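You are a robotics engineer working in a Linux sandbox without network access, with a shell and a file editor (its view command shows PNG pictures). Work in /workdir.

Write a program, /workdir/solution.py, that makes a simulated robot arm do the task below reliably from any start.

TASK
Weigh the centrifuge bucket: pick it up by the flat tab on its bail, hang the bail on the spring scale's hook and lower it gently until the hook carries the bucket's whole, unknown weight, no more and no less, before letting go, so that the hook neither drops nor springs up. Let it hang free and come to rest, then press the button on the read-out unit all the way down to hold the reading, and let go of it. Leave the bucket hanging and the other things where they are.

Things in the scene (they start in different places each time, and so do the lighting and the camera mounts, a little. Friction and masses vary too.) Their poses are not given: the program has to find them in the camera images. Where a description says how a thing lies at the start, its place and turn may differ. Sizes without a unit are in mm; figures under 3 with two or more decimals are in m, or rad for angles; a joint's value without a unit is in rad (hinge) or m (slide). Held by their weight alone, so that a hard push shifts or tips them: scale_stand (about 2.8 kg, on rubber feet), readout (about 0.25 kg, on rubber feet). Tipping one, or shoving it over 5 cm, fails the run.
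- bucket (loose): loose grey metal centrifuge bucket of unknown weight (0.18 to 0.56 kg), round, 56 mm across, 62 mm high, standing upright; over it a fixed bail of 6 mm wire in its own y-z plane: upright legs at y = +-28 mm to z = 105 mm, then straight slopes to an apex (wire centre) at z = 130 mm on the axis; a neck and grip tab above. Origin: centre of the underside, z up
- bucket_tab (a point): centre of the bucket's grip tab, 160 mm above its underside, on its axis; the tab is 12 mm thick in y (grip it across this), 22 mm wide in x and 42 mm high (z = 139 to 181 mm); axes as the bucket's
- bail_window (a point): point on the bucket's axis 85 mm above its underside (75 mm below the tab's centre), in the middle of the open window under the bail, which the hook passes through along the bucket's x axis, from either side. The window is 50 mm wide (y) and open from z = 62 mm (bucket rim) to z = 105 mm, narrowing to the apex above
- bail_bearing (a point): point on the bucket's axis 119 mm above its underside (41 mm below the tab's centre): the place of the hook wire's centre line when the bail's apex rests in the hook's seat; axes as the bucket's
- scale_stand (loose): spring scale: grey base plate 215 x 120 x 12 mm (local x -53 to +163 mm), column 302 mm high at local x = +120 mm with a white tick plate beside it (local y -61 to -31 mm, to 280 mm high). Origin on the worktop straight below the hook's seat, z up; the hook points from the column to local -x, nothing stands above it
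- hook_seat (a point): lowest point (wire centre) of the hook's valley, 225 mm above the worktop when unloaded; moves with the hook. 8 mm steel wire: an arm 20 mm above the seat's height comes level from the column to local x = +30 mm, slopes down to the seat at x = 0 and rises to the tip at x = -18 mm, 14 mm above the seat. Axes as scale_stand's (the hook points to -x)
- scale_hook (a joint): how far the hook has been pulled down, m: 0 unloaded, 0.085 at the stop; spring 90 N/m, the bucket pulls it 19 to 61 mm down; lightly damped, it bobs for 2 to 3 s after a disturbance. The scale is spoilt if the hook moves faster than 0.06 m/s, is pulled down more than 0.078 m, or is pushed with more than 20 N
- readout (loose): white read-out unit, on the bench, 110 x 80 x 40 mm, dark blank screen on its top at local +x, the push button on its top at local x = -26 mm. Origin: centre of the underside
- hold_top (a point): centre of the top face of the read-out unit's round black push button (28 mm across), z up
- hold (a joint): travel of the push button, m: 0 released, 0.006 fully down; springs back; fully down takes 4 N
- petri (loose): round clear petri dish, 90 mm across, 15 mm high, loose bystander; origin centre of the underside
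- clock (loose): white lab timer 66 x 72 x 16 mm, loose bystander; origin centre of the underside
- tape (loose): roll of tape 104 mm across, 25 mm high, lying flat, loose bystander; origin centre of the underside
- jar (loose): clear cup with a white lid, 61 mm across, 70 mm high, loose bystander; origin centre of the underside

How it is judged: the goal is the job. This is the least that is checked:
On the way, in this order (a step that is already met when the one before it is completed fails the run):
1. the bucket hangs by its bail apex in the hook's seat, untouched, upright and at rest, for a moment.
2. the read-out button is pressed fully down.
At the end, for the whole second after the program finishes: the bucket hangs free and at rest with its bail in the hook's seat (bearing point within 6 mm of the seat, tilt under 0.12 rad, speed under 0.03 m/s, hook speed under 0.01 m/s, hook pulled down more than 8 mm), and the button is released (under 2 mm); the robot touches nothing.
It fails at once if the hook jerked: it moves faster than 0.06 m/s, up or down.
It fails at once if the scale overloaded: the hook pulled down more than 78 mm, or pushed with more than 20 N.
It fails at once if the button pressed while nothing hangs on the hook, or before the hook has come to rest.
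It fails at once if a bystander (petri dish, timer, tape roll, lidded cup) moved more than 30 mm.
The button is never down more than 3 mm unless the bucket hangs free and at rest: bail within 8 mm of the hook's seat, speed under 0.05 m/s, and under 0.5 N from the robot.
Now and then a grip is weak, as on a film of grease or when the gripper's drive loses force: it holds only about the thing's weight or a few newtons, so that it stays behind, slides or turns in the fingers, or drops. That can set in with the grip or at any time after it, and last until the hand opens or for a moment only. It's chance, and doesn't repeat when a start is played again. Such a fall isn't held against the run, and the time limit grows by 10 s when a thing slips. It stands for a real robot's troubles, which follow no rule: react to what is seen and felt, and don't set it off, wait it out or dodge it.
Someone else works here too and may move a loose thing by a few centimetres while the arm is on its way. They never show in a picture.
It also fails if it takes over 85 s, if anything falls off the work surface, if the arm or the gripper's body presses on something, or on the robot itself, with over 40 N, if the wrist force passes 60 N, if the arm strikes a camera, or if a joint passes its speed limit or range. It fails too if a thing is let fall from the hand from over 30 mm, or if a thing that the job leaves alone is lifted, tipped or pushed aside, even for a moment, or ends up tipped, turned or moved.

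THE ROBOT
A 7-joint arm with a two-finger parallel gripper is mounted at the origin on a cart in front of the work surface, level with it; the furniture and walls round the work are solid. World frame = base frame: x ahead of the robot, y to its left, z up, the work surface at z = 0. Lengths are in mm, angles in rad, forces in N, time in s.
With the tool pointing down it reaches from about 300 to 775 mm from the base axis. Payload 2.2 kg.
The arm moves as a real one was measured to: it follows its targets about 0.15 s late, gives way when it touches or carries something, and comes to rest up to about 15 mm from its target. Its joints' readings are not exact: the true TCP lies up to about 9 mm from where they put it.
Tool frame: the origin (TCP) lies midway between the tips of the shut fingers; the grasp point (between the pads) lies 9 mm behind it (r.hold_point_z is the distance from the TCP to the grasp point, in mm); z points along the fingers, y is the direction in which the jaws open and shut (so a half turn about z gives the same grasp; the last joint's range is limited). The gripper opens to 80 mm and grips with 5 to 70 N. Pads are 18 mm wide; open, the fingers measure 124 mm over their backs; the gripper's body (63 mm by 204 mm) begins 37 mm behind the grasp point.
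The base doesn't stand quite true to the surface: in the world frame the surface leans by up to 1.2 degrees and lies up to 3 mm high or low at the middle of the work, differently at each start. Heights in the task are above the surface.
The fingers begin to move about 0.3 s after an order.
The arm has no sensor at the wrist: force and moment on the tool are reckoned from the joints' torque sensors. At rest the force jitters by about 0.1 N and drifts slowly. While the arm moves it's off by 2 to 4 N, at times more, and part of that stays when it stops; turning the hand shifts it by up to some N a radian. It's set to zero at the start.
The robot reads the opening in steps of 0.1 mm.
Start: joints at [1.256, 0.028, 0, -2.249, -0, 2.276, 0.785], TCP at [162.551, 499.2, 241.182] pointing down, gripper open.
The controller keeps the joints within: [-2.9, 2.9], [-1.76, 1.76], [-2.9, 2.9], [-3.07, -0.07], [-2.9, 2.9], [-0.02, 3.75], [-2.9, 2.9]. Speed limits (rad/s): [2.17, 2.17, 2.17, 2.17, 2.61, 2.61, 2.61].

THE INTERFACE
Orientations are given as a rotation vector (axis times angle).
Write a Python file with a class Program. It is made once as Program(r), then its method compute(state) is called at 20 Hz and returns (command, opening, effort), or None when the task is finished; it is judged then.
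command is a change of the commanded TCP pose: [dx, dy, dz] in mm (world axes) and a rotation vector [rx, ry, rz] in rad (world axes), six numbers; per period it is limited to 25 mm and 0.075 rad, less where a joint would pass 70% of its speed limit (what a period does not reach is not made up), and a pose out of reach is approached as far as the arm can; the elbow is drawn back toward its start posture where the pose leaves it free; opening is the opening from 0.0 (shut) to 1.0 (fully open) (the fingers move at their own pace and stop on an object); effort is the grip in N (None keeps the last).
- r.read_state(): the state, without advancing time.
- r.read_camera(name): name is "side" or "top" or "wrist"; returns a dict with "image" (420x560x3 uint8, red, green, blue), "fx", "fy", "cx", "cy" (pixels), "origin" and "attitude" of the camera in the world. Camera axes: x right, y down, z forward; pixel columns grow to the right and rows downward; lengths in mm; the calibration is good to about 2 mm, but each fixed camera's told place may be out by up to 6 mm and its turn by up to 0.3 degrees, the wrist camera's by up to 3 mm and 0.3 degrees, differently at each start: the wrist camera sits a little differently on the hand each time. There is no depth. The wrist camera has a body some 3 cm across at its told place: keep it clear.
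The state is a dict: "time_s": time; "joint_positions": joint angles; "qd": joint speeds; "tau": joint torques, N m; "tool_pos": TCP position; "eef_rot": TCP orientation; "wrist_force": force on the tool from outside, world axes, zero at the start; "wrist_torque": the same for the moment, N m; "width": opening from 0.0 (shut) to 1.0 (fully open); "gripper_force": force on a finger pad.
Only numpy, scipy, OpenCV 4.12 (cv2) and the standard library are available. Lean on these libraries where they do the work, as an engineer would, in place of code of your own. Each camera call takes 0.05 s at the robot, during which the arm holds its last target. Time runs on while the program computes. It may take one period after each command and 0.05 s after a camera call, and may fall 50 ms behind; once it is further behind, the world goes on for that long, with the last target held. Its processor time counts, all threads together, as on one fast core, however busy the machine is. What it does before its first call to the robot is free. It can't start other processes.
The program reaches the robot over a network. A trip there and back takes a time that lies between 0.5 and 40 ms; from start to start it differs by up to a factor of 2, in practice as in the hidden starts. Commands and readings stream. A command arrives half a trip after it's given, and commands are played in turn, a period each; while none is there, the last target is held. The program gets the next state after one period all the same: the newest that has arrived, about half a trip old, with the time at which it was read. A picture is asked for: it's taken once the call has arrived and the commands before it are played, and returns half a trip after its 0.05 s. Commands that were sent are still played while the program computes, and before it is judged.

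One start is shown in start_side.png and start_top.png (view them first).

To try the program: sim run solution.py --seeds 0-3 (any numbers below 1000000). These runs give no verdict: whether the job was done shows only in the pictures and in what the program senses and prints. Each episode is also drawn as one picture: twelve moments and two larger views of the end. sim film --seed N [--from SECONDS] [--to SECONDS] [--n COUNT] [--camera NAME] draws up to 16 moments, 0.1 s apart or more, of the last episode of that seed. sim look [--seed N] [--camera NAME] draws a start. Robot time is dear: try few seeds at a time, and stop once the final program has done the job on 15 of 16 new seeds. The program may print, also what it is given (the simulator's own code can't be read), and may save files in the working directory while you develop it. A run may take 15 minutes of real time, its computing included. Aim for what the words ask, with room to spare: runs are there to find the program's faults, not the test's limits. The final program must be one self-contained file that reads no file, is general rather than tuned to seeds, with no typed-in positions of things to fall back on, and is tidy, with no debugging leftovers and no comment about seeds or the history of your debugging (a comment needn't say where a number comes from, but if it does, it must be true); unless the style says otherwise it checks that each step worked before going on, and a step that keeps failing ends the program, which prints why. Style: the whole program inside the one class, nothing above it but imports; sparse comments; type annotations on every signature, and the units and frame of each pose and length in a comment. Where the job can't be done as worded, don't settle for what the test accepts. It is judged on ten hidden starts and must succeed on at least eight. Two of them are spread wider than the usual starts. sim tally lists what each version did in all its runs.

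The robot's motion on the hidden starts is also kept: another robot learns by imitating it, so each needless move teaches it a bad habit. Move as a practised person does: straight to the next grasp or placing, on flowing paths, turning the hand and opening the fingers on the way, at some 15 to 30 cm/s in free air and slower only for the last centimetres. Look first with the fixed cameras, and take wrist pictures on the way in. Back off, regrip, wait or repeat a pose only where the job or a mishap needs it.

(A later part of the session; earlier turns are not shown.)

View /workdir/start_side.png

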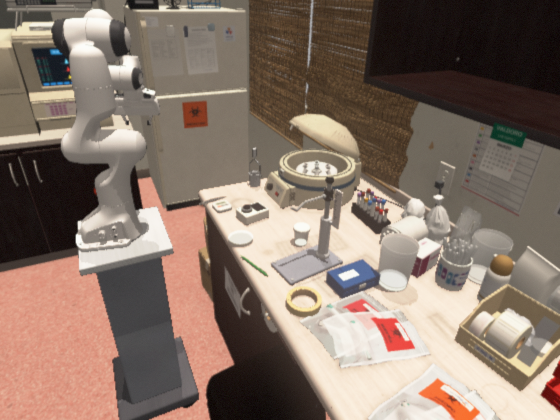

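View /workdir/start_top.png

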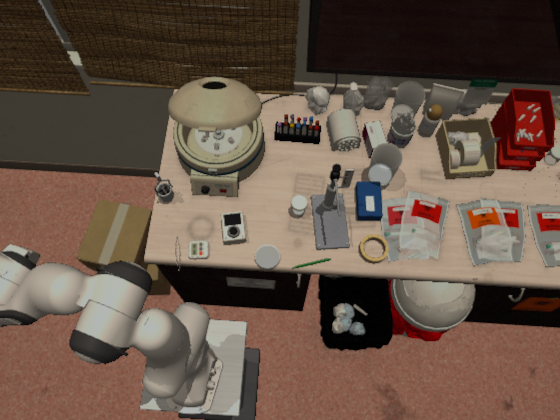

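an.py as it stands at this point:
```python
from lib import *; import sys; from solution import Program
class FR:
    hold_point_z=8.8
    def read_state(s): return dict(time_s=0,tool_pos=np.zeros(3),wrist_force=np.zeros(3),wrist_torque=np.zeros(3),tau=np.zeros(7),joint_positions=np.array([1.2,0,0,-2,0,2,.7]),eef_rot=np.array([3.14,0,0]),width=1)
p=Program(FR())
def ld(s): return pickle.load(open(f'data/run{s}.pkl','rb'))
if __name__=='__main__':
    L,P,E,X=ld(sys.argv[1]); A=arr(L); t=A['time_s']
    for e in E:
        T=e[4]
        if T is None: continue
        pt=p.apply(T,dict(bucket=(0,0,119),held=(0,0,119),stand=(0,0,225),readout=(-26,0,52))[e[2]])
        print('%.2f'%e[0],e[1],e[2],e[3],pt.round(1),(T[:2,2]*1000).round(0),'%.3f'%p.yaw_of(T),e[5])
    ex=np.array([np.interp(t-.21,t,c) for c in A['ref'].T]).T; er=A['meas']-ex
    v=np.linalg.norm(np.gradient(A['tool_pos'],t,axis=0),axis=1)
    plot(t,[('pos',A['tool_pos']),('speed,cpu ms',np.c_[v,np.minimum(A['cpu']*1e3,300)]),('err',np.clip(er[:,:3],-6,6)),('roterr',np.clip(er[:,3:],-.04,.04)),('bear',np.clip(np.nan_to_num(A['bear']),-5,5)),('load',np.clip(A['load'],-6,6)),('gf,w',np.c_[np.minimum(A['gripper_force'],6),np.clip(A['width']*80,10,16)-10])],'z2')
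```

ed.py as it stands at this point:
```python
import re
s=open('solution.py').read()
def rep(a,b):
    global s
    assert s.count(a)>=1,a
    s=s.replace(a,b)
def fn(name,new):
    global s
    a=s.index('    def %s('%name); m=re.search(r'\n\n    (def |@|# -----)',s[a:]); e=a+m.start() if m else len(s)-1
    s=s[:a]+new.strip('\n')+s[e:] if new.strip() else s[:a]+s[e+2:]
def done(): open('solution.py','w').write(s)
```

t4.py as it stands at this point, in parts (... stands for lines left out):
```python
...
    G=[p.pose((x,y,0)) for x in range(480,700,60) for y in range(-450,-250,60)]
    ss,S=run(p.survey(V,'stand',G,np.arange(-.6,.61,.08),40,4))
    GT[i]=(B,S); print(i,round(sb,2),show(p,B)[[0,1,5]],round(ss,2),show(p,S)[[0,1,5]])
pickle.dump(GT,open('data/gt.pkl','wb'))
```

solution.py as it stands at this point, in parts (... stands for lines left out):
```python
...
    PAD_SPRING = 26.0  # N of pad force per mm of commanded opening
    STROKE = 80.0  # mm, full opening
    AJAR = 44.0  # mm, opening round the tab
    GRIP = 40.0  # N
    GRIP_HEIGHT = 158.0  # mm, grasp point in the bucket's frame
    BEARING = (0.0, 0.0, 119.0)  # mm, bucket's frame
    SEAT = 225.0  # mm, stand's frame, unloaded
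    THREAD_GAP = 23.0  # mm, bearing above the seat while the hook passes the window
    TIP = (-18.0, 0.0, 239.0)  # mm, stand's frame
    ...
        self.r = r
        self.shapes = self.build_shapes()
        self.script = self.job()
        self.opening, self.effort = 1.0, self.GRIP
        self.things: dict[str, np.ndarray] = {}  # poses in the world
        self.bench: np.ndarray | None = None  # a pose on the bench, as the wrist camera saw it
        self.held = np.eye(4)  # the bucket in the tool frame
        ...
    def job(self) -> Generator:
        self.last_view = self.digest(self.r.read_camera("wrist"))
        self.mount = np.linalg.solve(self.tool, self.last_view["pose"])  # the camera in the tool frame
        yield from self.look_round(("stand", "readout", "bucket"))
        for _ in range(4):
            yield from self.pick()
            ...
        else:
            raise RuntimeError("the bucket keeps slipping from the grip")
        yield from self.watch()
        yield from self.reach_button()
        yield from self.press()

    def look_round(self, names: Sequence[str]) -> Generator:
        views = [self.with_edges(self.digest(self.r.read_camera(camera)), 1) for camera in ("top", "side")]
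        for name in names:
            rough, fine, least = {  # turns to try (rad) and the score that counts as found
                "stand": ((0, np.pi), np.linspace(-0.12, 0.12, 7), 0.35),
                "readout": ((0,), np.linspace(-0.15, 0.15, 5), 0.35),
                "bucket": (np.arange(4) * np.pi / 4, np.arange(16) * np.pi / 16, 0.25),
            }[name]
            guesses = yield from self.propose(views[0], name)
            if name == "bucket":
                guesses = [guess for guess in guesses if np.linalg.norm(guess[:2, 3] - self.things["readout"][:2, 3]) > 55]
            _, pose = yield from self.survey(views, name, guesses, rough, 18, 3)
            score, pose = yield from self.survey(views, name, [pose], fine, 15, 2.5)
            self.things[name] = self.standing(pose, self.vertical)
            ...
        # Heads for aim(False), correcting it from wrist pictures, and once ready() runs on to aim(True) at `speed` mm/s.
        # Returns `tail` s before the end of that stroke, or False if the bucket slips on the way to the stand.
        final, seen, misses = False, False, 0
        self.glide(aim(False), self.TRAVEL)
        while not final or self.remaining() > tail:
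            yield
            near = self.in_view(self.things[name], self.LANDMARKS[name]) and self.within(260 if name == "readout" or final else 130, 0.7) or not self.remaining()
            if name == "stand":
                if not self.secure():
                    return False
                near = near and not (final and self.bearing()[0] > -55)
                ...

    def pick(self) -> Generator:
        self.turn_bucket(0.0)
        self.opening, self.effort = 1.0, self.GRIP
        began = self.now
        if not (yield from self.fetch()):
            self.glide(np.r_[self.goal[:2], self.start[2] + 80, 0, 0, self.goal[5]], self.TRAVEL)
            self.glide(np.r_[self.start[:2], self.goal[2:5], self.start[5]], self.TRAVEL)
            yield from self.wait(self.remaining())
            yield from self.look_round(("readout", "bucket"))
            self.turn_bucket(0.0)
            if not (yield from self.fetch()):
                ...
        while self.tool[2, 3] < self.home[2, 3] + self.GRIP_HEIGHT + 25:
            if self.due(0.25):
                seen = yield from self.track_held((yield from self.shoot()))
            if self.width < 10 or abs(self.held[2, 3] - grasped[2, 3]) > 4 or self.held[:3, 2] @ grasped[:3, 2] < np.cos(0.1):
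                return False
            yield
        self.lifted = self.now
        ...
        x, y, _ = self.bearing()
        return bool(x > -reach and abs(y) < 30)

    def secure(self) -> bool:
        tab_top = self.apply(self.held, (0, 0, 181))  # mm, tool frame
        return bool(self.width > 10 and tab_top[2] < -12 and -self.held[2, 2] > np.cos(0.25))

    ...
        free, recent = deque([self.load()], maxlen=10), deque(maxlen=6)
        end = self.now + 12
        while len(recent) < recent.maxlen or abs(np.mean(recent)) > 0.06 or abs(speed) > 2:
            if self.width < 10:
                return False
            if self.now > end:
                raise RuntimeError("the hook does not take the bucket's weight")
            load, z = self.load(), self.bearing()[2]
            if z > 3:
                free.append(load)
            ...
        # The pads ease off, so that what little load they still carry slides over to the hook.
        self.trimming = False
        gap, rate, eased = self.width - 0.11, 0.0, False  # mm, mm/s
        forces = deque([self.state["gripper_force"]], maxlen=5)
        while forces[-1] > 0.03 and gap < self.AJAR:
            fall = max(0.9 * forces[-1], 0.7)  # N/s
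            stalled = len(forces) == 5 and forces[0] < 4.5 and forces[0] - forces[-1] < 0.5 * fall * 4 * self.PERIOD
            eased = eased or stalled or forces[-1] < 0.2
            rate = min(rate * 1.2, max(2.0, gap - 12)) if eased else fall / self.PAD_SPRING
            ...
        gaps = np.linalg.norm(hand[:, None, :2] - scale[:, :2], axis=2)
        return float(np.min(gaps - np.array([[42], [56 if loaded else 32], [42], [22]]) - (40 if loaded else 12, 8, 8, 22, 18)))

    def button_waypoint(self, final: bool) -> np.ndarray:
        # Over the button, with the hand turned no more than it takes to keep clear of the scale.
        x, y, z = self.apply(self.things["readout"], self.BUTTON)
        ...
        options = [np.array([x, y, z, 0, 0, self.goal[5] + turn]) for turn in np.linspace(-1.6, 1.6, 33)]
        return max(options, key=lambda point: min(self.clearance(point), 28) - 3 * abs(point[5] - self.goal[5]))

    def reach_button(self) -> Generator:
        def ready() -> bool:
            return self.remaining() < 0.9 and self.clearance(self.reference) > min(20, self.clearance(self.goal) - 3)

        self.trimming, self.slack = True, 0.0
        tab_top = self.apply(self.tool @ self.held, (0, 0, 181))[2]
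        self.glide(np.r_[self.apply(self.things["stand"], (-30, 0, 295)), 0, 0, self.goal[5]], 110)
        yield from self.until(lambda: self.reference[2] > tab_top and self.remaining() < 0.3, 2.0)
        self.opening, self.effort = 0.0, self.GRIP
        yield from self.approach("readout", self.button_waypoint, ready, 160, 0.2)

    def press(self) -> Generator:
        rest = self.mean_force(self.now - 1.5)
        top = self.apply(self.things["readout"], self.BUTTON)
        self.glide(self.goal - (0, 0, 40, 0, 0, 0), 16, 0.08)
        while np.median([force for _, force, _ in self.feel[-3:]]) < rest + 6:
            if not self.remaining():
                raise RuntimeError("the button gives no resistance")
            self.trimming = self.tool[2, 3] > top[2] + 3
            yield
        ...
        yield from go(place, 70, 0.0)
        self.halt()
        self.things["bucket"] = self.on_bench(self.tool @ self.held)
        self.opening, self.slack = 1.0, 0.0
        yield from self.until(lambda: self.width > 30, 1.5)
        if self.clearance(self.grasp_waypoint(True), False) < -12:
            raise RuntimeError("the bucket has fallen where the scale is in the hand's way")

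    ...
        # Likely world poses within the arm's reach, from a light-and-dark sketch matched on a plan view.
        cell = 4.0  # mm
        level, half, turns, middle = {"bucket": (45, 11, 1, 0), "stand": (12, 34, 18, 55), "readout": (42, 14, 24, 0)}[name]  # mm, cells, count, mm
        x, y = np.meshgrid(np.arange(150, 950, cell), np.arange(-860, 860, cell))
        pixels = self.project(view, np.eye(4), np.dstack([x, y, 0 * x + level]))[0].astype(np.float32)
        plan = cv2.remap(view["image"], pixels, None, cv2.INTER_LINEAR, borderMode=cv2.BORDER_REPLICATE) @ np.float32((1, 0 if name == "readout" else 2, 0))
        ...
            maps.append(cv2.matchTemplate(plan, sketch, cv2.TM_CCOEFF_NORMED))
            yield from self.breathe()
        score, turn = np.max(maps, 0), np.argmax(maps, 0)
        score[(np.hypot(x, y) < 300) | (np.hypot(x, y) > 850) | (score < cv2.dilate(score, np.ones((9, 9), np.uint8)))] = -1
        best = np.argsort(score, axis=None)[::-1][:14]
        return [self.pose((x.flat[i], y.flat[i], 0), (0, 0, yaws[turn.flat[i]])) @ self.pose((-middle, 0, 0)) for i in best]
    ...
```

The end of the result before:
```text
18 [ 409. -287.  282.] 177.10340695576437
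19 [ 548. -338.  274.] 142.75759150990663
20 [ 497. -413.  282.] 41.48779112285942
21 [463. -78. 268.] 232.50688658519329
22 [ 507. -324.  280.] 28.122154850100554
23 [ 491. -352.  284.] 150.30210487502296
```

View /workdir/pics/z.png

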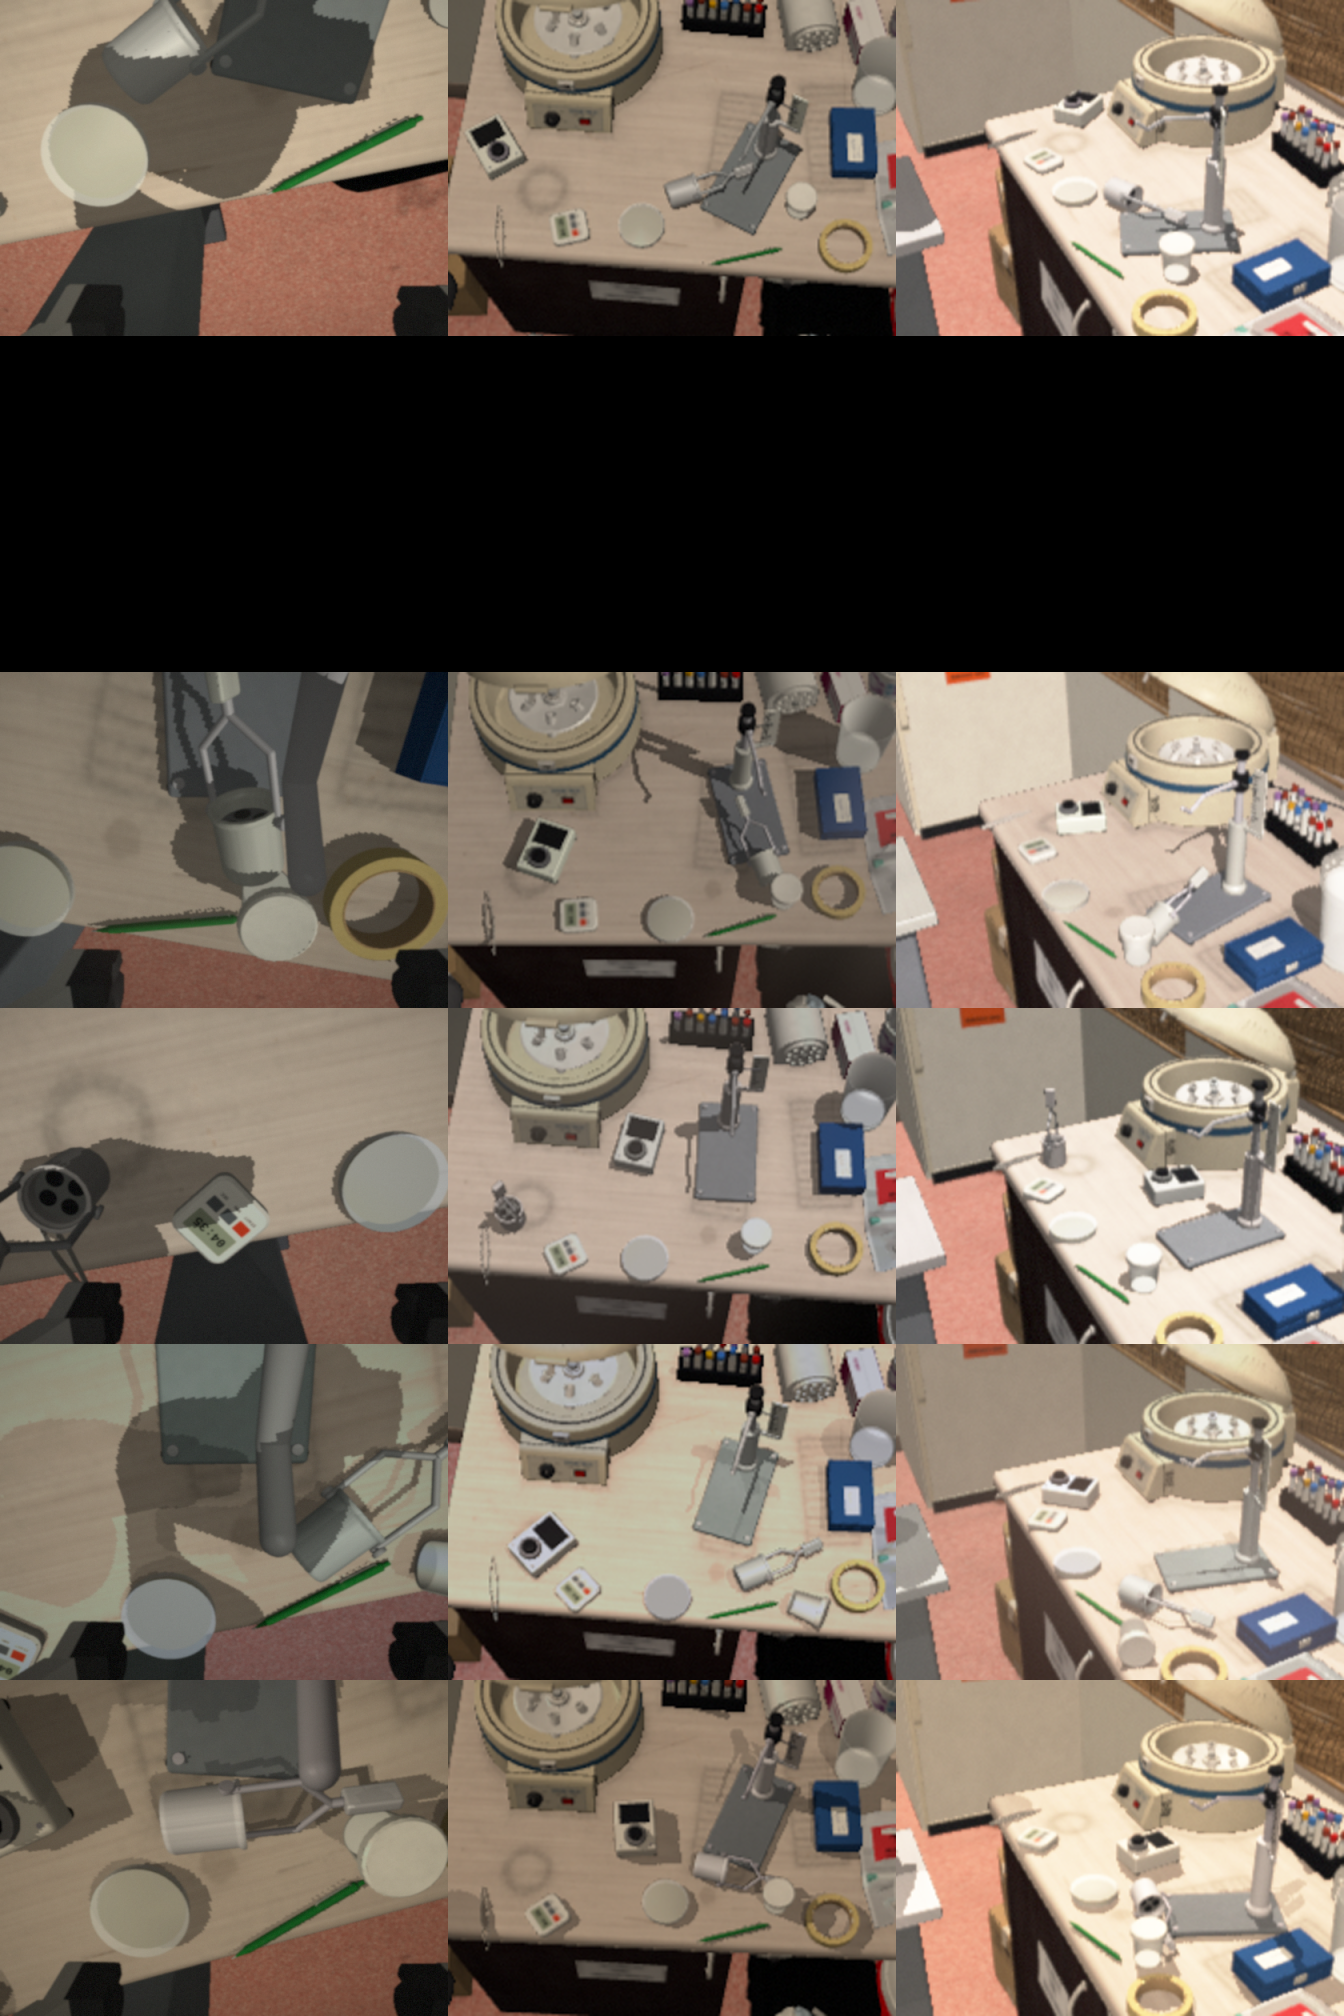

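```bash
cd /workdir; python3 -c "
from an import *
for s in (16,22):
    L,P,E,X=ld(s); A=arr(L); t=A['time_s']; k=np.nonzero(A['tag']=='lift')[0][0]
    print(np.c_[t,A['gripper_force'],A['width']*80,A['tool_pos'][:,2],A['load'][:,2],A['wrist_force'][:,2]][k-4:k+18].round(2))
    print([(round(e[0],2),p.apply(e[4],(0,0,119)).round(1)) for e in E if e[2]=='held'][:3])
for s in range(2,18):
    L,P,E,X=ld(s); A=arr(L); m=A['tag']=='thread'; print(s,A['gripper_force'][m].min().round(2),A['gripper_force'][m].max().round(2),end='; ')
"
```

```text
[[ 12.41   0.    21.37 154.63  -1.15   0.96]
 [ 12.46   0.    16.4  154.65  -1.01   1.03]
 [ 12.51  34.95  11.73 154.73  -3.34  -1.21]
 [ 12.56  40.    11.73 154.6   -0.94   0.73]
 [ 12.61  40.    11.73 154.58  -0.06   0.78]
 [ 12.66  40.    11.73 154.58  -1.13   0.33]
 [ 12.78  15.23  11.83 154.58  -1.97  -0.39]
 [ 12.82  14.44  11.83 154.58  -2.44  -0.25]
 [ 12.88  14.34  11.83 154.64  -2.5   -1.48]
 [ 12.92  14.33  11.83 154.94  -2.7   -0.97]
 [ 12.98  14.33  11.83 155.76  -3.98  -1.61]
 [ 13.09  14.33  11.83 162.2   -4.88  -2.35]
 [ 13.14  14.33  11.83 167.01  -7.23  -1.05]
 [ 13.19  14.33  11.83 172.16  -3.08  -1.35]
 [ 13.24  14.33  11.73 178.17  -2.96  -2.47]
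 [ 13.29  14.25  11.13 185.07  -1.77  -2.03]
 [ 13.42   0.     0.89 205.19  -2.76   1.11]
 [ 13.47   0.     0.5  212.59  -4.75   2.38]
 [ 13.52   0.     0.5  218.33  -1.21  -0.11]
 [ 13.57   0.     0.5  223.47  -1.14   1.24]
 [ 13.62   0.     0.5  228.57  -1.24  -1.93]
 [ 13.67   0.     0.5  233.68  -0.88   0.58]]
[(12.72, array([ 1.5, -1.4, 30.2])), (13.04, array([ 2.6, -1.5, 31.7])), (13.52, array([ 2.6, -1.5, 31.7]))]
[[  5.91   0.    22.16 146.64  -0.3    0.5 ]
 [  5.96   0.    17.19 147.11  -0.35   0.11]
 [  6.01   0.25  12.32 147.53  -0.75  -0.38]
 [  6.06  40.    11.73 147.41   1.3    1.77]
 [  6.11  39.99  11.73 147.46  -3.15  -1.72]
 [  6.16  39.99  11.73 147.46  -2.6   -1.68]
 [  6.28  19.77  11.83 147.73  -3.12  -1.22]
 [  6.33  19.26  11.83 148.21  -4.14  -0.99]
 [  6.38  19.2   11.83 148.95  -2.96  -1.83]
 [  6.43  19.19  11.83 150.2   -3.33  -0.99]
 [  6.48  19.19  11.83 152.2   -4.5   -2.39]
 [  6.61  19.19  11.83 162.14  -4.75  -1.12]
 [  6.66  19.19  11.83 167.6   -8.08  -0.6 ]
 [  6.71  19.19  11.73 172.95  -3.43  -2.43]
 [  6.76  19.19  11.63 178.56  -3.37  -2.29]
 [  6.81   0.     9.14 184.69  -2.24  -2.18]
 [  6.86   0.     3.18 191.54  -1.83  -0.31]
 [  6.91   0.     1.09 199.    -1.7   -0.19]
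 [  6.96   0.     0.5  206.62  -1.02   0.71]
 [  7.01   0.     0.5  213.94  -0.22   0.34]
 [  7.06   0.     0.5  220.36   0.42   0.77]
 [  7.11   0.     0.5  225.27   1.06   2.1 ]]
[(6.23, array([-1.2, -0.6, 27.7])), (6.86, array([-1. , -0.8, 34. ])), (10.22, array([ 0.9, -0.7, 27.8]))]
2 39.75 39.76; 3 39.95 39.96; 4 39.99 39.99; 5 39.83 39.84; 6 39.86 39.86; 7 40.0 40.01; 8 39.95 39.96; 9 39.99 40.0; 10 40.0 40.0; 11 39.94 39.94; 12 40.0 40.0; 13 39.67 39.67; 14 40.0 40.0; 15 39.9 39.9; 16 40.0 40.0; 17 40.0 40.0;
```

```bash
cd /workdir; python3 - <<'E'
from ed import *
rep('''    GRIP = 40.0  # N
''','''    GRIP, FIRM_GRIP = 40.0, 70.0  # N
''')
rep('''            if self.width < 10 or abs(self.held[2, 3] - grasped[2, 3]) > 4 or self.held[:3, 2] @ grasped[:3, 2] < np.cos(0.1):
''','''            shifted = abs(self.held[2, 3] - grasped[2, 3]) > 4 or self.held[:3, 2] @ grasped[:3, 2] < np.cos(0.1)
            if shifted or self.weak():
''')
rep('''    def secure(self) -> bool:
''','''    def weak(self) -> bool:
        return self.state["gripper_force"] < 0.9 * self.GRIP

    def keep_hold(self) -> bool:
        # Squeezes harder when the grip gives, and tells whether the tab still sits well enough between the pads.
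        if self.weak():
            self.effort = self.FIRM_GRIP
''')
rep("self.secure()","self.keep_hold()")
rep('''            if self.width < 10:
                return False
            if self.now > end:''','''            if self.width < 10:
                return False
            if self.effort == self.GRIP and self.weak():
                self.effort = self.FIRM_GRIP
            if self.now > end:''')
rep('''        forces = deque([self.state["gripper_force"]], maxlen=5)
''','''        first = self.state["gripper_force"]
        forces = deque([first], maxlen=5)
''')
rep("forces[0] < 4.5 and","forces[0] < 0.9 * first and")
rep("        self.opening, self.effort = 1.0, self.GRIP\n        began","        self.effort = self.GRIP\n        began")
rep("        self.opening, self.slack = 1.0, 0.0\n","        self.opening, self.slack = self.AJAR / self.STROKE if self.width > 10 else 1.0, 0.0\n")
rep("False) < -12","False) < -5")
rep("        self.glide(aim(False), self.TRAVEL)\n","        self.glide(aim(False), self.TRAVEL, least=max(self.remaining(), 0.4))\n")
fn('button_waypoint','''
    def button_waypoint(self, above: float) -> np.ndarray:
        # `above` mm over the button, with the hand turned no more than it takes to keep clear of the scale.
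        place = self.apply(self.things["readout"], self.BUTTON) + (0, 0, above)
        options = [np.r_[place, 0, 0, self.goal[5] + turn] for turn in np.linspace(-1.6, 1.6, 33)]
        return max(options, key=lambda point: min(self.clearance(point), 28) - 3 * abs(point[5] - self.goal[5]))
''')
fn('reach_button','''
    def reach_button(self) -> Generator:
        def height() -> float:
            return self.goal[2] - self.apply(self.things["readout"], self.BUTTON)[2]

        def aim(final: bool) -> np.ndarray:
            return self.button_waypoint(12 if final else np.clip(height(), 25, 125))

        # Up and back off the tab until the hand's body passes over the column, then across, and down once clear.
        self.trimming, self.slack = True, 0.0
        tab_top = self.apply(self.tool @ self.held, self.TAB_TOP)[2]
        self.glide(np.r_[self.apply(self.things["stand"], (-30, 0, 295)), 0, 0, self.goal[5]], 110)
        yield from self.until(lambda: self.reference[2] > tab_top and self.remaining() < 0.3, 2.0)
        self.opening, self.effort = 0.0, self.GRIP
        self.glide(self.button_waypoint(height()), self.TRAVEL)
        yield from self.until(lambda: self.clearance(self.reference) > min(20, self.clearance(self.goal) - 3), 5.0)
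        yield from self.approach("readout", aim, lambda: self.remaining() < 0.5, 120, 0.2)
''')
rep("self.apply(self.held, (0, 0, 181))","self.apply(self.held, self.TAB_TOP)")
rep('''    SEAT = 225.0''','''    TAB_TOP = (0.0, 0.0, 181.0)  # mm, bucket's frame
    SEAT = 225.0''')
rep('''    def look_round(self, names: Sequence[str]) -> Generator:
''','''    def look_round(self, names: Sequence[str]) -> Generator:
''')
rep('''                guesses = [guess for guess in guesses if np.linalg.norm(guess[:2, 3] - self.things["readout"][:2, 3]) > 55]
''','''                # Not on the read-out, nor where the wrist camera has just looked in vain.
                taken = [self.things[other][:2, 3] for other in ("readout", "bucket") if other in self.things]
                guesses = [guess for guess in guesses if np.linalg.norm(guess[:2, 3] - taken, axis=1).min() > 50]
''')
rep("np.arange(16) * np.pi / 16, 0.25)","np.arange(16) * np.pi / 16, 0.22)")
rep('look_round(("readout", "bucket"))','look_round(["bucket"])'); rep('look_round(("stand", "readout", "bucket"))','look_round(["stand", "readout", "bucket"])')
rep("np.arange(150, 950, cell)","np.arange(150, 1010, cell)")
rep("(np.hypot(x, y) > 850)","(np.hypot(x, y) > 820 + middle)")
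done()
E
cat > t17.py <<'E'
from an import *; import time
GT=pickle.load(open('data/gt.pkl','rb')); GT[0]=(p.pose((502,135,0)),GT[0][1])
for i in range(48):
    d=load(i)
    class F(FR):
        def read_state(_): return d['state']
        def read_camera(_,n): return d[n]
    q=Program(F()); t=time.time(); run(q.look_round(['stand','readout','bucket']))
    e=[np.linalg.norm(q.things[n][:2,3]-G[:2,3]) for n,G in zip(('bucket','stand'),GT[i])]
    print(i,'%.2f'%(time.time()-t),np.round(e),q.things['readout'][:2,3].round(),end=' || ' if i%3<2 else '\n')
E
python3 t17.py; cat solution.py
```

```text
0 0.63 [2. 2.] [ 548. -120.] || 1 1.02 [1. 1.] [496. -36.] || 2 0.97 [2. 5.] [510. -80.]
3 0.91 [1. 2.] [ 517. -147.] || 4 0.71 [0. 3.] [ 594. -176.] || 5 0.84 [2. 2.] [554. 136.]
6 0.61 [2. 3.] [538. 156.] || 7 0.91 [2. 4.] [ 547. -148.] || 8 0.79 [ 1. 23.] [542. 162.]
9 0.98 [2. 2.] [508. 153.] || 10 0.63 [3. 1.] [ 550. -224.] || 11 0.60 [2. 3.] [ 501. -172.]
12 0.79 [2. 3.] [ 474. -108.] || 13 0.87 [0. 3.] [529.  32.] || 14 0.82 [1. 4.] [556. 174.]
15 0.81 [3. 5.] [494.  72.] || 16 0.79 [2. 4.] [ 520. -240.] || 17 0.82 [0. 2.] [494.   8.]
18 0.90 [2. 3.] [557. 152.] || 19 0.77 [1. 3.] [498. 124.] || 20 0.94 [1. 1.] [513.   3.]
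21 0.82 [0. 5.] [ 630. -160.] || 22 0.88 [2. 4.] [466.  24.] || 23 0.65 [2. 2.] [ 574. -176.]
24 1.00 [2. 1.] [454.  -4.] || 25 0.73 [0. 2.] [494. -56.] || 26 0.60 [1. 3.] [521. 173.]
27 0.58 [1. 1.] [606. 152.] || 28 0.60 [2. 2.] [ 474. -100.] || 29 0.53 [1. 2.] [ 509. -148.]
30 0.58 [1. 1.] [490.  48.] || 31 0.66 [2. 5.] [ 542. -145.] || 32 0.62 [2. 1.] [522.  50.]
33 0.84 [2. 2.] [526. -64.] || 34 1.03 [2. 3.] [502.  60.] || 35 0.86 [2. 2.] [498.  24.]
36 0.91 [1. 2.] [ 482. -151.] || 37 1.00 [2. 0.] [ 530. -193.] || 38 0.69 [3. 2.] [499.  61.]
39 0.58 [2. 2.] [ 550. -169.] || 40 0.91 [2. 1.] [505. 136.] || 41 0.90 [1. 4.] [496.  72.]
42 0.62 [2. 2.] [462.   8.] || 43 0.70 [1. 2.] [ 502. -132.] || 44 0.92 [2. 3.] [ 528. -128.]
import time
from collections import deque
from collections.abc import Callable, Generator, Sequence
from typing import Any

import cv2
import numpy as np
from scipy.spatial.transform import Rotation


class Program:
    """Hangs the centrifuge bucket on the spring scale and presses the hold button.

    Lengths are in mm, angles in rad, forces in N, times in s. A pose is a 4x4 matrix, in the world frame
    unless a comment says otherwise. A waypoint is a TCP pose in the world as (x, y, z, tilt x, tilt y, yaw).
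    """

    PERIOD = 0.05  # s
    DELAY = 0.14  # s from a command until the joints' drives act on it
    LAG = 0.21  # s from a command until the arm is there
    START_SAG = 1.57  # mm that the TCP hangs below its target at the start
    TRAVEL = 190.0  # mm/s, mean speed in free air
    TURNING = 0.75  # rad/s, mean
    LOWERING = 18.0  # mm/s, onto and with the hook
    SPRING = 0.09  # N/mm, the scale
    PAD_SPRING = 26.0  # N of pad force per mm of commanded opening
    STROKE = 80.0  # mm, full opening
    AJAR = 44.0  # mm, opening round the tab
    GRIP, FIRM_GRIP = 40.0, 70.0  # N
    GRIP_HEIGHT = 158.0  # mm, grasp point in the bucket's frame
    BEARING = (0.0, 0.0, 119.0)  # mm, bucket's frame
    TAB_TOP = (0.0, 0.0, 181.0)  # mm, bucket's frame
    SEAT = 225.0  # mm, stand's frame, unloaded
    THREAD_GAP = 23.0  # mm, bearing above the seat while the hook passes the window
    TIP = (-18.0, 0.0, 239.0)  # mm, stand's frame
    BUTTON = (-26.0, 0.0, 64.0)  # mm, read-out's frame
    # Points (mm, the thing's frame) that the wrist camera must have in view to locate a thing.
    LANDMARKS = {"bucket": ((0, 0, 0), (0, 0, 105)), "stand": ((-50, 0, 12),), "readout": (BUTTON,)}
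    FINGER_ROW = 340  # px, the fingers fill the wrist picture from here down

    # Per link: modified DH a, d (m) and alpha (rad); mass (kg) and its centre (m, link frame). The last includes the hand.
    LINKS = np.array([
        (0, 0.333, 0, 4.9707, 0.0039, 0.0021, -0.0476),
        (0, 0, -np.pi / 2, 0.6469, -0.0031, -0.0287, 0.0035),
        (0, 0.316, np.pi / 2, 3.2286, 0.0275, 0.0393, -0.0665),
        (0.0825, 0, np.pi / 2, 3.5879, -0.0532, 0.1044, 0.0275),
        (-0.0825, 0.384, -np.pi / 2, 1.2259, -0.0120, 0.0411, -0.0384),
        (0, 0, np.pi / 2, 1.6666, 0.0601, -0.0141, -0.0105),
        (0.088, 0, np.pi / 2, 1.4820, 0.0016, 0.0015, 0.0999),
    ])
    FLANGE = 0.107  # m along the last joint's axis
    # The arm follows its target like springs and dampers on the joints and on the flange (SI units).
    JOINT_SPRINGS, JOINT_DAMPERS = np.array([40, 30, 50, 25, 35, 25, 10]), np.array([4, 6, 5, 5, 3, 2, 1])
    FLANGE_SPRINGS, FLANGE_DAMPERS = np.array([750, 750, 750, 15, 15, 15]), np.array([37, 37, 37, 2, 2, 2])

    def __init__(self, r: Any) -> None:
        cv2.setNumThreads(1)
        self.r = r
        self.shapes = self.build_shapes()
        self.script = self.job()
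        self.opening, self.effort = 1.0, self.GRIP
        self.things: dict[str, np.ndarray] = {}  # poses in the world
        self.bench: np.ndarray | None = None  # a pose on the bench, as the wrist camera saw it
        self.held = np.eye(4)  # the bucket in the tool frame
        self.strokes: list[list[np.ndarray]] = []  # waypoint changes still to come, per half period
        self.half_periods = 2  # how many of them the next command covers
        self.trail: deque[np.ndarray] = deque(maxlen=20)  # time, reference waypoint, commanded waypoint
        self.trim = np.zeros(6)  # added to the reference waypoint
        self.trimming, self.slack = True, 0.0  # slack: sideways error that is left alone, mm
        self.feel: list[tuple[float, float, float]] = []  # time, vertical force, worth of the sample
        self.last_shot = -1.0
        self.tool = self.pose(r.read_state()["tool_pos"])
        self.read(r.read_state())
        self.start = self.goal = np.r_[self.tool[:3, 3] + (0, 0, self.START_SAG), 0, 0, self.yaw_of(self.tool)]
        self.reference, self.sent = self.goal.copy(), self.tool_pose(self.goal)
        self.trail.append(np.r_[self.now, self.goal, self.goal])
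        self.find_vertical()

    def compute(self, state: dict) -> tuple[np.ndarray, float, float] | None:
        self.read(state)
        try:
            next(self.script)
        except StopIteration:
            return None
        except RuntimeError as reason:
            print(f"Stopped: {reason}")
            return None
        return self.steer(), self.opening, self.effort

    def read(self, state: dict) -> None:
        self.state, self.now, self.began = state, state["time_s"], time.process_time()
        # The force error changes with travel and stays put at rest, so only moving samples average it out.
        travel = np.linalg.norm(state["tool_pos"] - self.tool[:3, 3])
        self.feel.append((self.now, state["wrist_force"][2], min(1.0, travel / 1.5)))
        self.tool = self.pose(state["tool_pos"], state["eef_rot"])
        self.width = state["width"] * self.STROKE  # mm

    # ---------------------------------------------------------------- the job

    def job(self) -> Generator:
        self.last_view = self.digest(self.r.read_camera("wrist"))
        self.mount = np.linalg.solve(self.tool, self.last_view["pose"])  # the camera in the tool frame
        yield from self.look_round(["stand", "readout", "bucket"])
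        for _ in range(4):
            yield from self.pick()
            if (yield from self.lift()) and (yield from self.thread()) and (yield from self.lower()):
                yield from self.let_go()
                break
            self.halt()
            if self.width < 10 and self.over_hook(20):
                break
            yield from self.recover()
        else:
            raise RuntimeError("the bucket keeps slipping from the grip")
        yield from self.watch()
        yield from self.reach_button()
        yield from self.press()

    def look_round(self, names: Sequence[str]) -> Generator:
        views = [self.with_edges(self.digest(self.r.read_camera(camera)), 1) for camera in ("top", "side")]
        for name in names:
            rough, fine, least = {  # turns to try (rad) and the score that counts as found
                "stand": ((0, np.pi), np.linspace(-0.12, 0.12, 7), 0.35),
                "readout": ((0,), np.linspace(-0.15, 0.15, 5), 0.35),
                "bucket": (np.arange(4) * np.pi / 4, np.arange(16) * np.pi / 16, 0.22),
            }[name]
            guesses = yield from self.propose(views[0], name)
            if name == "bucket":
                # Not on the read-out, nor where the wrist camera has just looked in vain.
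                taken = [self.things[other][:2, 3] for other in ("readout", "bucket") if other in self.things]
                guesses = [guess for guess in guesses if np.linalg.norm(guess[:2, 3] - taken, axis=1).min() > 50]
            _, pose = yield from self.survey(views, name, guesses, rough, 18, 3)
            score, pose = yield from self.survey(views, name, [pose], fine, 15, 2.5)
            self.things[name] = self.standing(pose, self.vertical)
            if score < least:
                raise RuntimeError(f"the fixed cameras do not show the {name}")

    def approach(self, name: str, aim: Callable[[bool], np.ndarray], ready: Callable[[], bool], speed: float, tail: float) -> Generator[None, None, bool]:
        # Heads for aim(False), correcting it from wrist pictures, and once ready() runs on to aim(True) at `speed` mm/s.
        # Returns `tail` s before the end of that stroke, or False if the bucket slips on the way to the stand.
        final, seen, misses = False, False, 0
        self.glide(aim(False), self.TRAVEL, least=max(self.remaining(), 0.4))
        while not final or self.remaining() > tail:
            yield
            near = self.in_view(self.things[name], self.LANDMARKS[name]) and self.within(260 if name == "readout" or final else 130, 0.7) or not self.remaining()
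            if name == "stand":
                if not self.keep_hold():
                    return False
                near = near and not (final and self.bearing()[0] > -55)
                if not near and self.due(0.6):
                    yield from self.track_held(self.hidden_by((yield from self.shoot()), "hook", self.things["stand"]))
                    self.amend(aim(final))
            if near and self.due(0.3):
                view = yield from self.shoot()
                if name == "stand":
                    yield from self.track_held(self.hidden_by(view, "hook", self.things["stand"]))
                    view = self.hidden_by(view, "bucket", view["pose"] @ np.linalg.solve(self.mount, self.held))
                if not (seen and (yield from self.track(name, view, False))):
                    if final:
                        final = False
                        self.halt()
                    seen = yield from self.track(name, view, True)
                    misses += not seen
                    if misses > 5 and name == "bucket":
                        return False
                    if misses > 5:
                        raise RuntimeError(f"the wrist camera does not show the {name}")
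                self.amend(aim(final))
            if seen and not final and ready():
                final = True
                self.glide(aim(True), speed)
        return True

    def turn_bucket(self, margin: float) -> None:
        # Of the bucket's two like sides, takes the one that turns the hand least between its start and the hook.
        if np.cos(self.yaw_of(self.things["bucket"]) - max((self.start[5] + self.yaw_of(self.things["stand"])) / 2, 0.55)) < -margin:
            self.things["bucket"] = self.things["bucket"] @ self.pose((0, 0, 0), (0, 0, np.pi))

    def grasp_waypoint(self, final: bool) -> np.ndarray:
        # The grasp or, before it, a place above it.
        self.turn_bucket(0.3)
        grasp = self.things["bucket"] @ self.pose((0, 0, self.GRIP_HEIGHT - self.r.hold_point_z), (np.pi, 0, 0))
        _, across, along = self.apply(np.linalg.inv(grasp), self.goal[:3])
        above = 0 if final else np.clip(-along, 0, 72) if abs(across) < 25 else 72
        return self.waypoint(grasp @ self.pose((0, 0, -above)))

    def fetch(self) -> Generator[None, None, bool]:
        return (yield from self.approach("bucket", self.grasp_waypoint, lambda: self.within(28, 0.25), 55, 0.4))

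    def pick(self) -> Generator:
        self.turn_bucket(0.0)
        self.effort = self.GRIP
        began = self.now
        if not (yield from self.fetch()):
            self.glide(np.r_[self.goal[:2], self.start[2] + 80, 0, 0, self.goal[5]], self.TRAVEL)
            self.glide(np.r_[self.start[:2], self.goal[2:5], self.start[5]], self.TRAVEL)
            yield from self.wait(self.remaining())
            yield from self.look_round(["bucket"])
            self.turn_bucket(0.0)
            if not (yield from self.fetch()):
                raise RuntimeError("no upright bucket is to be seen")
        self.opening = 0.0
        yield from self.until(lambda: self.width < 25, 2.0)
        self.tare = self.mean_force(began)
        yield from self.until(lambda: self.width < 13, 1.0)
        yield from self.wait(0.1)
        self.home = self.things["bucket"]
        if self.bench is None:
            self.bench = self.home
            for name in ("stand", "readout"):
                self.things[name] = self.on_bench(self.things[name])
        self.held = np.linalg.solve(self.tool, self.home)

    def lift(self) -> Generator[None, None, bool]:
        # Checks that the bucket comes along while it is still low enough to be set straight down again.
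        grasped, seen = self.held, False
        if not 10 < self.width < 13:
            return False
        self.glide(self.goal + (0, 0, 95, 0, 0, 0), 85)
        while self.tool[2, 3] < self.home[2, 3] + self.GRIP_HEIGHT + 25:
            if self.due(0.25):
                seen = yield from self.track_held((yield from self.shoot()))
            shifted = abs(self.held[2, 3] - grasped[2, 3]) > 4 or self.held[:3, 2] @ grasped[:3, 2] < np.cos(0.1)
            if shifted or self.weak():
                return False
            yield
        self.lifted = self.now
        return seen

    def hook_waypoint(self, x: float, z: float) -> np.ndarray:
        # The bucket upright with its bearing point at x, z (mm) from the unloaded seat, along the hook and up.
        bucket = self.things["stand"] @ self.pose((x, 0, self.SEAT + self.THREAD_GAP - self.BEARING[2]))
        bucket[:3, 3] += (z - self.THREAD_GAP) * self.vertical
        return self.waypoint(bucket @ np.linalg.inv(self.held))

    def bearing(self) -> np.ndarray:
        # mm from the unloaded seat, in the stand's axes
        return self.apply(np.linalg.solve(self.things["stand"], self.tool @ self.held), self.BEARING) - (0, 0, self.SEAT)

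    def over_hook(self, reach: float) -> bool:
        x, y, _ = self.bearing()
        return bool(x > -reach and abs(y) < 30)

    def weak(self) -> bool:
        return self.state["gripper_force"] < 0.9 * self.GRIP

    def keep_hold(self) -> bool:
        # Squeezes harder when the grip gives, and tells whether the tab still sits well enough between the pads.
        if self.weak():
            self.effort = self.FIRM_GRIP
        tab_top = self.apply(self.held, self.TAB_TOP)  # mm, tool frame
< truncated lines 267-590 >
...  # Updates the bucket's pose in the tool frame, also trying poses it may have slid or turned to.
        view = dict(view, pose=self.mount)
        spread = self.spread((2, 1, 2, 0.01, 0.03, 0.02), self.GRIP_HEIGHT)
        found = yield from self.fit(view, "bucket", self.held, spread, (6, 3))
        quality = self.match(view, "bucket", found)
        if quality < 0.7:
            guesses = [self.pose((0, 0, drop), (0, pitch, 0)) @ self.held for drop in range(-12, 25, 4) for pitch in np.linspace(-0.2, 0.2, 5)]
            _, guess = yield from self.survey([self.with_edges(view, 2)], "bucket", guesses, (0,), 4, 1)
            other = yield from self.fit(view, "bucket", guess, 2 * spread, (8, 5, 3))
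            quality, found = max((quality, found), (self.match(view, "bucket", other), other), key=lambda result: result[0])
        if quality > 0.55:
            self.held = found
        return quality > 0.55

    # ---------------------------------------------------------------- geometry

    @staticmethod
    def pose(position: Sequence[float], turn: Sequence[float] = (0.0, 0.0, 0.0)) -> np.ndarray:
        # position in mm and rotation vector in rad, both in the parent frame
        matrix = np.eye(4)
        matrix[:3, :3] = cv2.Rodrigues(np.array(turn, float))[0]
        matrix[:3, 3] = position
        return matrix

    @staticmethod
    def turn_of(pose: np.ndarray) -> np.ndarray:
        return Rotation.from_matrix(pose[:3, :3]).as_rotvec()

    @staticmethod
    def yaw_of(pose: np.ndarray) -> float:
        return float(np.arctan2(pose[1, 0], pose[0, 0]))

    @staticmethod
    def apply(pose: np.ndarray, points: np.ndarray | Sequence[float]) -> np.ndarray:
        return np.asarray(points, float) @ pose[:3, :3].T + pose[:3, 3]

    def standing(self, pose: np.ndarray, up: np.ndarray) -> np.ndarray:
        # The same place and yaw, with the z axis along `up` (near the world's z).
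        return self.pose(pose[:3, 3], (-up[1], up[0], 0)) @ self.pose((0, 0, 0), (0, 0, self.yaw_of(pose)))

    def on_bench(self, pose: np.ndarray) -> np.ndarray:
        x, y, _ = pose[:3, 3]
        z = self.bench[2, 3] - (pose[:2, 3] - self.bench[:2, 3]) @ self.vertical[:2]
        return self.standing(self.pose((x, y, z), (0, 0, self.yaw_of(pose))), self.bench[:3, 2])

    @staticmethod
    def build_shapes() -> dict[str, list[list[np.ndarray]]]:
        # Convex parts as point clouds (mm, the thing's own frame), in layers from front to back.
        k = np.arange(160) + 0.5
        height = 1 - k / 80
        ball = np.c_[np.sqrt(1 - height**2) * np.cos(2.39996 * k), np.sqrt(1 - height**2) * np.sin(2.39996 * k), height]
        angle = np.linspace(0, 2 * np.pi, 40, endpoint=False)

        def wire(radius: float, *path: tuple[float, float, float]) -> list[np.ndarray]:
            return [np.r_[ball * radius + a, ball * radius + b] for a, b in zip(path, path[1:])]

        def drum(x: float, y: float, radius: float, *levels: float) -> np.ndarray:
            return np.vstack([np.c_[x + radius * np.cos(angle), y + radius * np.sin(angle), 0 * angle + z] for z in levels])

        def box(xs: Sequence[float], ys: Sequence[float], zs: Sequence[float]) -> np.ndarray:
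            return np.array([(x, y, z) for x in xs for y in ys for z in zs], float)

        tab = (box((-8, 8), (-3, 3), (142, 178))[:, None] + 3 * ball[::3]).reshape(-1, 3)
        bail = wire(3, (0, -28, 60), (0, -28, 105), (0, 0, 130), (0, 28, 105), (0, 28, 60))
        holes = [drum(x, y, 6.75, 46) for x in (-9.1, 9.1) for y in (-9.1, 9.1)]
        hook = wire(3.9, (-18, 0, 239), (0, 0, 225), (30, 0, 245), (105, 0, 245))
        plate = box((-53, 163), (-59.8, 59.8), (2, 12))
        column = [drum(120, 0, 18, 12, 150), drum(120, 0, 9, 150, 290), drum(120, 0, 15, 290, 302), drum(120, 0, 16, 228, 262)]
        screen = box((3, 47), (-30, 30), (40,))
        return {
            "bucket": [[tab, *bail], holes, [drum(0, 0, 28, 61)], [drum(0, 0, 26, 4, 56)]],
            "stand": [hook + column, [plate]],
            "hook and plate": [hook, [plate]],
            "hook": [hook],
            "plate": [[plate]],
            "readout": [[drum(-26, 0, 14, 52, 58), screen], [drum(-26, 0, 22, 40, 50)], [box((-55, 55), (-40, 40), (2, 36.5))]],
        }

    # ---------------------------------------------------------------- vision

    @staticmethod
    def digest(shot: dict) -> dict:
        # Log brightness and boosted colour differences, so that shadows count for little.
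        logs = cv2.LUT(shot["image"], np.log(np.arange(256, dtype=np.float32) + 25))
        mix = np.array([[0.33, 0.34, 0.33], [1.6, 0, -1.6], [-0.8, 1.6, -0.8]], np.float32)
        return {
            "image": cv2.GaussianBlur(cv2.transform(logs, mix), (0, 0), 0.6),
            "focal": np.array([shot["fx"], shot["fy"]]),  # px
            "centre": np.array([shot["cx"], shot["cy"]]),  # px
            "pose": Program.pose(shot["origin"], shot["attitude"]),  # camera in the world, mm
            "screen": np.full(logs.shape[:2], np.inf, np.float32),  # depth of what hides each pixel, mm
        }

    @staticmethod
    def with_edges(view: dict, shrink: int) -> dict:
        # A copy at reduced size with a map of edge directions (doubled angles, strength 0 to 1).
        image = cv2.resize(view["image"], None, fx=1 / shrink, fy=1 / shrink, interpolation=cv2.INTER_AREA)
        gx, gy = cv2.Scharr(image, -1, 1, 0, scale=1 / 32), cv2.Scharr(image, -1, 0, 1, scale=1 / 32)
        total = np.ones((1, 3), np.float32)
        xx, yy, xy = (cv2.transform(product, total) for product in (gx * gx, gy * gy, gx * gy))
        edges = np.dstack([xx - yy, 2 * xy]) / (xx + yy + 0.03**2)[..., None]
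        return dict(view, image=image, focal=view["focal"] / shrink, centre=(view["centre"] + 0.5) / shrink - 0.5,
                    screen=view["screen"][::shrink, ::shrink], edges=cv2.GaussianBlur(edges, (0, 0), 0.4))

    def project(self, view: dict, pose: np.ndarray, points: np.ndarray) -> tuple[np.ndarray, np.ndarray]:
        # points: mm in the frame `pose`; returns pixels and depths (mm)
        local = self.apply(np.linalg.solve(view["pose"], pose), points)
        depth = np.maximum(local[..., 2], 5.0)
        return local[..., :2] / depth[..., None] * view["focal"] + view["centre"], depth

    def outline(self, view: dict, name: str, pose: np.ndarray, spacing: float) -> tuple[np.ndarray, np.ndarray, np.ndarray]:
        # Visible contour, every `spacing` px: points (mm, the thing's frame), pixels, outward normals.
        covered = np.zeros(view["screen"].shape, np.uint8)
        limit = np.array(covered.shape[::-1]) - 1
        found = []
        for layer in self.shapes[name]:
            rows = []
            for part in layer:
                pixels = self.project(view, pose, part)[0].astype(np.float32)
                ring = cv2.convexHull(pixels, returnPoints=False)[:, 0]
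                cv2.fillConvexPoly(covered, np.rint(pixels[ring] * 8).astype(np.int32), 1, cv2.LINE_8, 3)
                after = np.roll(ring, -1)
                sides = pixels[after] - pixels[ring]
                lengths = np.hypot(*sides.T) + 1e-6
                ends = np.cumsum(lengths)
                at = np.arange(spacing / 2, ends[-1], max(spacing, ends[-1] / 400))
                i = np.searchsorted(ends, at)
                share = ((ends[i] - at) / lengths[i])[:, None]
                rows.append(np.c_[share * part[ring[i]] + (1 - share) * part[after[i]], sides[i, ::-1] * (1, -1) / lengths[i, None]])
            rows = np.vstack(rows)
            pixels, depth = self.project(view, pose, rows[:, :3])
            u, v = np.clip(np.rint(pixels + 1.6 * rows[:, 3:]), 0, limit).astype(int).T
            seen = (covered[v, u] == 0) & (depth < view["screen"][v, u]) & np.all((pixels > 2) & (pixels < limit - 2), axis=1)
            found.append(np.c_[rows, pixels][seen])
        found = np.vstack(found)
        return found[:, :3], found[:, 5:], found[:, 3:5]

    def slide(self, view: dict, name: str, pose: np.ndarray, reach: float, step: float) -> tuple[float, np.ndarray]:
        # Best match of the outline among level shifts of up to `reach` mm: its score and its pose.
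        points, pixels, normals = self.outline(view, name, pose, 2.0)
        if len(points) < 12:
            return 0.0, pose
        grid = np.arange(-reach, reach + step / 2, step)
        shifts = np.stack(np.meshgrid(grid, grid), -1).reshape(-1, 2).astype(np.float32)
        flow = np.stack([self.project(view, self.pose(axis) @ pose, points)[0] - pixels for axis in np.eye(3)[:2]])
        moved = (shifts @ flow.reshape(2, -1).astype(np.float32)).reshape(len(shifts), -1, 2) + pixels.astype(np.float32)
        edges = cv2.remap(view["edges"], moved, None, cv2.INTER_LINEAR)
        wanted = np.c_[normals[:, 0] ** 2 - normals[:, 1] ** 2, 2 * normals[:, 0] * normals[:, 1]].astype(np.float32)
        scores = edges.reshape(len(shifts), -1) @ wanted.ravel() / len(points)
        best = (scores - 0.025 * (shifts**2).sum(1) / reach**2).argmax()
        return float(scores[best]), self.pose((*shifts[best], 0)) @ pose

    def edge_rows(self, view: dict, name: str, pose: np.ndarray, span: int) -> tuple[np.ndarray, np.ndarray, np.ndarray]:
        # Per contour point: px it moves per twist of the thing, px to the nearest edge, that edge's strength.
        points, pixels, normals = self.outline(view, name, pose, 4.0)
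        if not len(points):
            return np.zeros((0, 6)), np.zeros(0), np.zeros(0)
        offsets = np.arange(-span - 2, span + 3)
        probes = (pixels[:, None] + offsets[:, None] * normals[:, None]).astype(np.float32)
        profile = cv2.remap(view["image"], probes, None, cv2.INTER_LINEAR, borderMode=cv2.BORDER_REPLICATE)
        slope = np.linalg.norm(profile[:, 2:] - profile[:, :-2], axis=2) / 2
        before, here, after = slope[:, :-2], slope[:, 1:-1], slope[:, 2:]
        strength = np.where((here >= before) & (here > after), here**2 / (here**2 + 0.03**2), 0)
        pick = np.arange(len(points)), (strength * np.exp(-((offsets[2:-2] / span) ** 2))).argmax(1)
        bend = np.minimum(before[pick] - 2 * here[pick] + after[pick], -1e-6)
        gaps = pick[1] - span + np.clip((before[pick] - after[pick]) / (2 * bend), -0.5, 0.5)
        relative = np.linalg.solve(view["pose"], pose)
        local = self.apply(relative, points)
        across = normals * view["focal"] / local[:, 2:]
        pull = np.c_[across, -(across * local[:, :2]).sum(1) / local[:, 2]] @ relative[:3, :3]
        return np.c_[pull, np.cross(points, pull)], gaps, strength[pick]

    def fit(self, view: dict, name: str, guess: np.ndarray, spread: np.ndarray, spans: Sequence[int]) -> Generator[None, None, np.ndarray]:
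        # Robust least squares of the outline on the picture's edges, sought within each of `spans` (px) in turn.
        pose, stiffness = guess, np.linalg.inv(spread @ spread.T)
        for span in spans:
            jacobian, gaps, strength = self.edge_rows(view, name, pose, span)
            away = np.linalg.solve(pose, guess)
            restoring, twist = stiffness @ np.r_[away[:3, 3], self.turn_of(away)], np.zeros(6)
            for width in np.geomspace(span, max(span / 5, 0.6), 6):
                weighted = jacobian.T * (strength / (1 + ((gaps - jacobian @ twist) / width) ** 2) ** 2)
                twist = np.linalg.solve(weighted @ jacobian + stiffness, weighted @ gaps + restoring)
            pose = pose @ self.pose(twist[:3], twist[3:])
            yield from self.breathe()
        return pose

    def match(self, view: dict, name: str, pose: np.ndarray) -> float:
        # Share of the outline that lies on edges of the picture.
        _, gaps, strength = self.edge_rows(view, name, pose, 3)
        return float(np.sum((abs(gaps) < (2.0 if name == "hook" else 1.3)) & (strength > 0.3)) / max(len(gaps), 15))

    def propose(self, view: dict, name: str) -> Generator[None, None, list[np.ndarray]]:
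        # Likely world poses within the arm's reach, from a light-and-dark sketch matched on a plan view.
        cell = 4.0  # mm
        level, half, turns, middle = {"bucket": (45, 11, 1, 0), "stand": (12, 34, 18, 55), "readout": (42, 14, 24, 0)}[name]  # mm, cells, count, mm
        x, y = np.meshgrid(np.arange(150, 1010, cell), np.arange(-860, 860, cell))
        pixels = self.project(view, np.eye(4), np.dstack([x, y, 0 * x + level]))[0].astype(np.float32)
        plan = cv2.remap(view["image"], pixels, None, cv2.INTER_LINEAR, borderMode=cv2.BORDER_REPLICATE) @ np.float32((1, 0 if name == "readout" else 2, 0))
        x, y = x[half:-half, half:-half], y[half:-half, half:-half]
        u, v = np.meshgrid(*[np.arange(-half, half + 1) * cell] * 2)
        yaws = np.linspace(-1, 1, turns, endpoint=False) * (np.pi / 2 if name == "stand" else np.pi)
        maps = []
        for yaw in yaws:
            a, b = u * np.cos(yaw) + v * np.sin(yaw), v * np.cos(yaw) - u * np.sin(yaw)
            if name == "bucket":
                dark, known = np.hypot(a, b) < 29, np.hypot(a, b) < 44
            elif name == "stand":
                dark, known = (abs(a) < 108) & (abs(b) < 60), (abs(a) < 124) & (abs(b) < 76) & ((abs(a) > 84) | (abs(b) > 36))
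            else:
                dark, known = (np.hypot(a + 26, b) < 20) | ((abs(a - 26) < 22) & (abs(b) < 30)), (abs(a) < 55) & (abs(b) < 40)
            sketch = np.where(known, dark[known].mean() - dark, 0).astype(np.float32)
            maps.append(cv2.matchTemplate(plan, sketch, cv2.TM_CCOEFF_NORMED))
            yield from self.breathe()
        score, turn = np.max(maps, 0), np.argmax(maps, 0)
        score[(np.hypot(x, y) < 300) | (np.hypot(x, y) > 820 + middle) | (score < cv2.dilate(score, np.ones((9, 9), np.uint8)))] = -1
        best = np.argsort(score, axis=None)[::-1][:14]
        return [self.pose((x.flat[i], y.flat[i], 0), (0, 0, yaws[turn.flat[i]])) @ self.pose((-middle, 0, 0)) for i in best]

    def survey(self, views: Sequence[dict], name: str, guesses: Sequence[np.ndarray], yaws: Sequence[float], reach: float, step: float) -> Generator[None, None, tuple[float, np.ndarray]]:
        # The guess, turned (rad) and shifted (mm), that suits all views best; each view may shift it its own way.
        best = (-1.0, guesses[0])
        for guess in guesses:
            for yaw in yaws:
                matches = [self.slide(view, name, guess @ self.pose((0, 0, 0), (0, 0, yaw)), reach, step) for view in views]
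                best = max(best, (float(np.mean([score for score, _ in matches])), matches[0][1]), key=lambda match: match[0])
                yield from self.breathe()
        return best
Traceback (most recent call last):
  File "/workdir/t17.py", line 8, in <module>
    q=Program(F()); t=time.time(); run(q.look_round(['stand','readout','bucket']))
                                   ~~~^^^^^^^^^^^^^^^^^^^^^^^^^^^^^^^^^^^^^^^^^^^^
  File "/workdir/lib.py", line 60, in run
    while True: next(g)
                ~~~~^^^
  File "/workdir/solution.py", line 136, in look_round
    raise RuntimeError(f"the fixed cameras do not show the {name}")
RuntimeError: the fixed cameras do not show the stand
```

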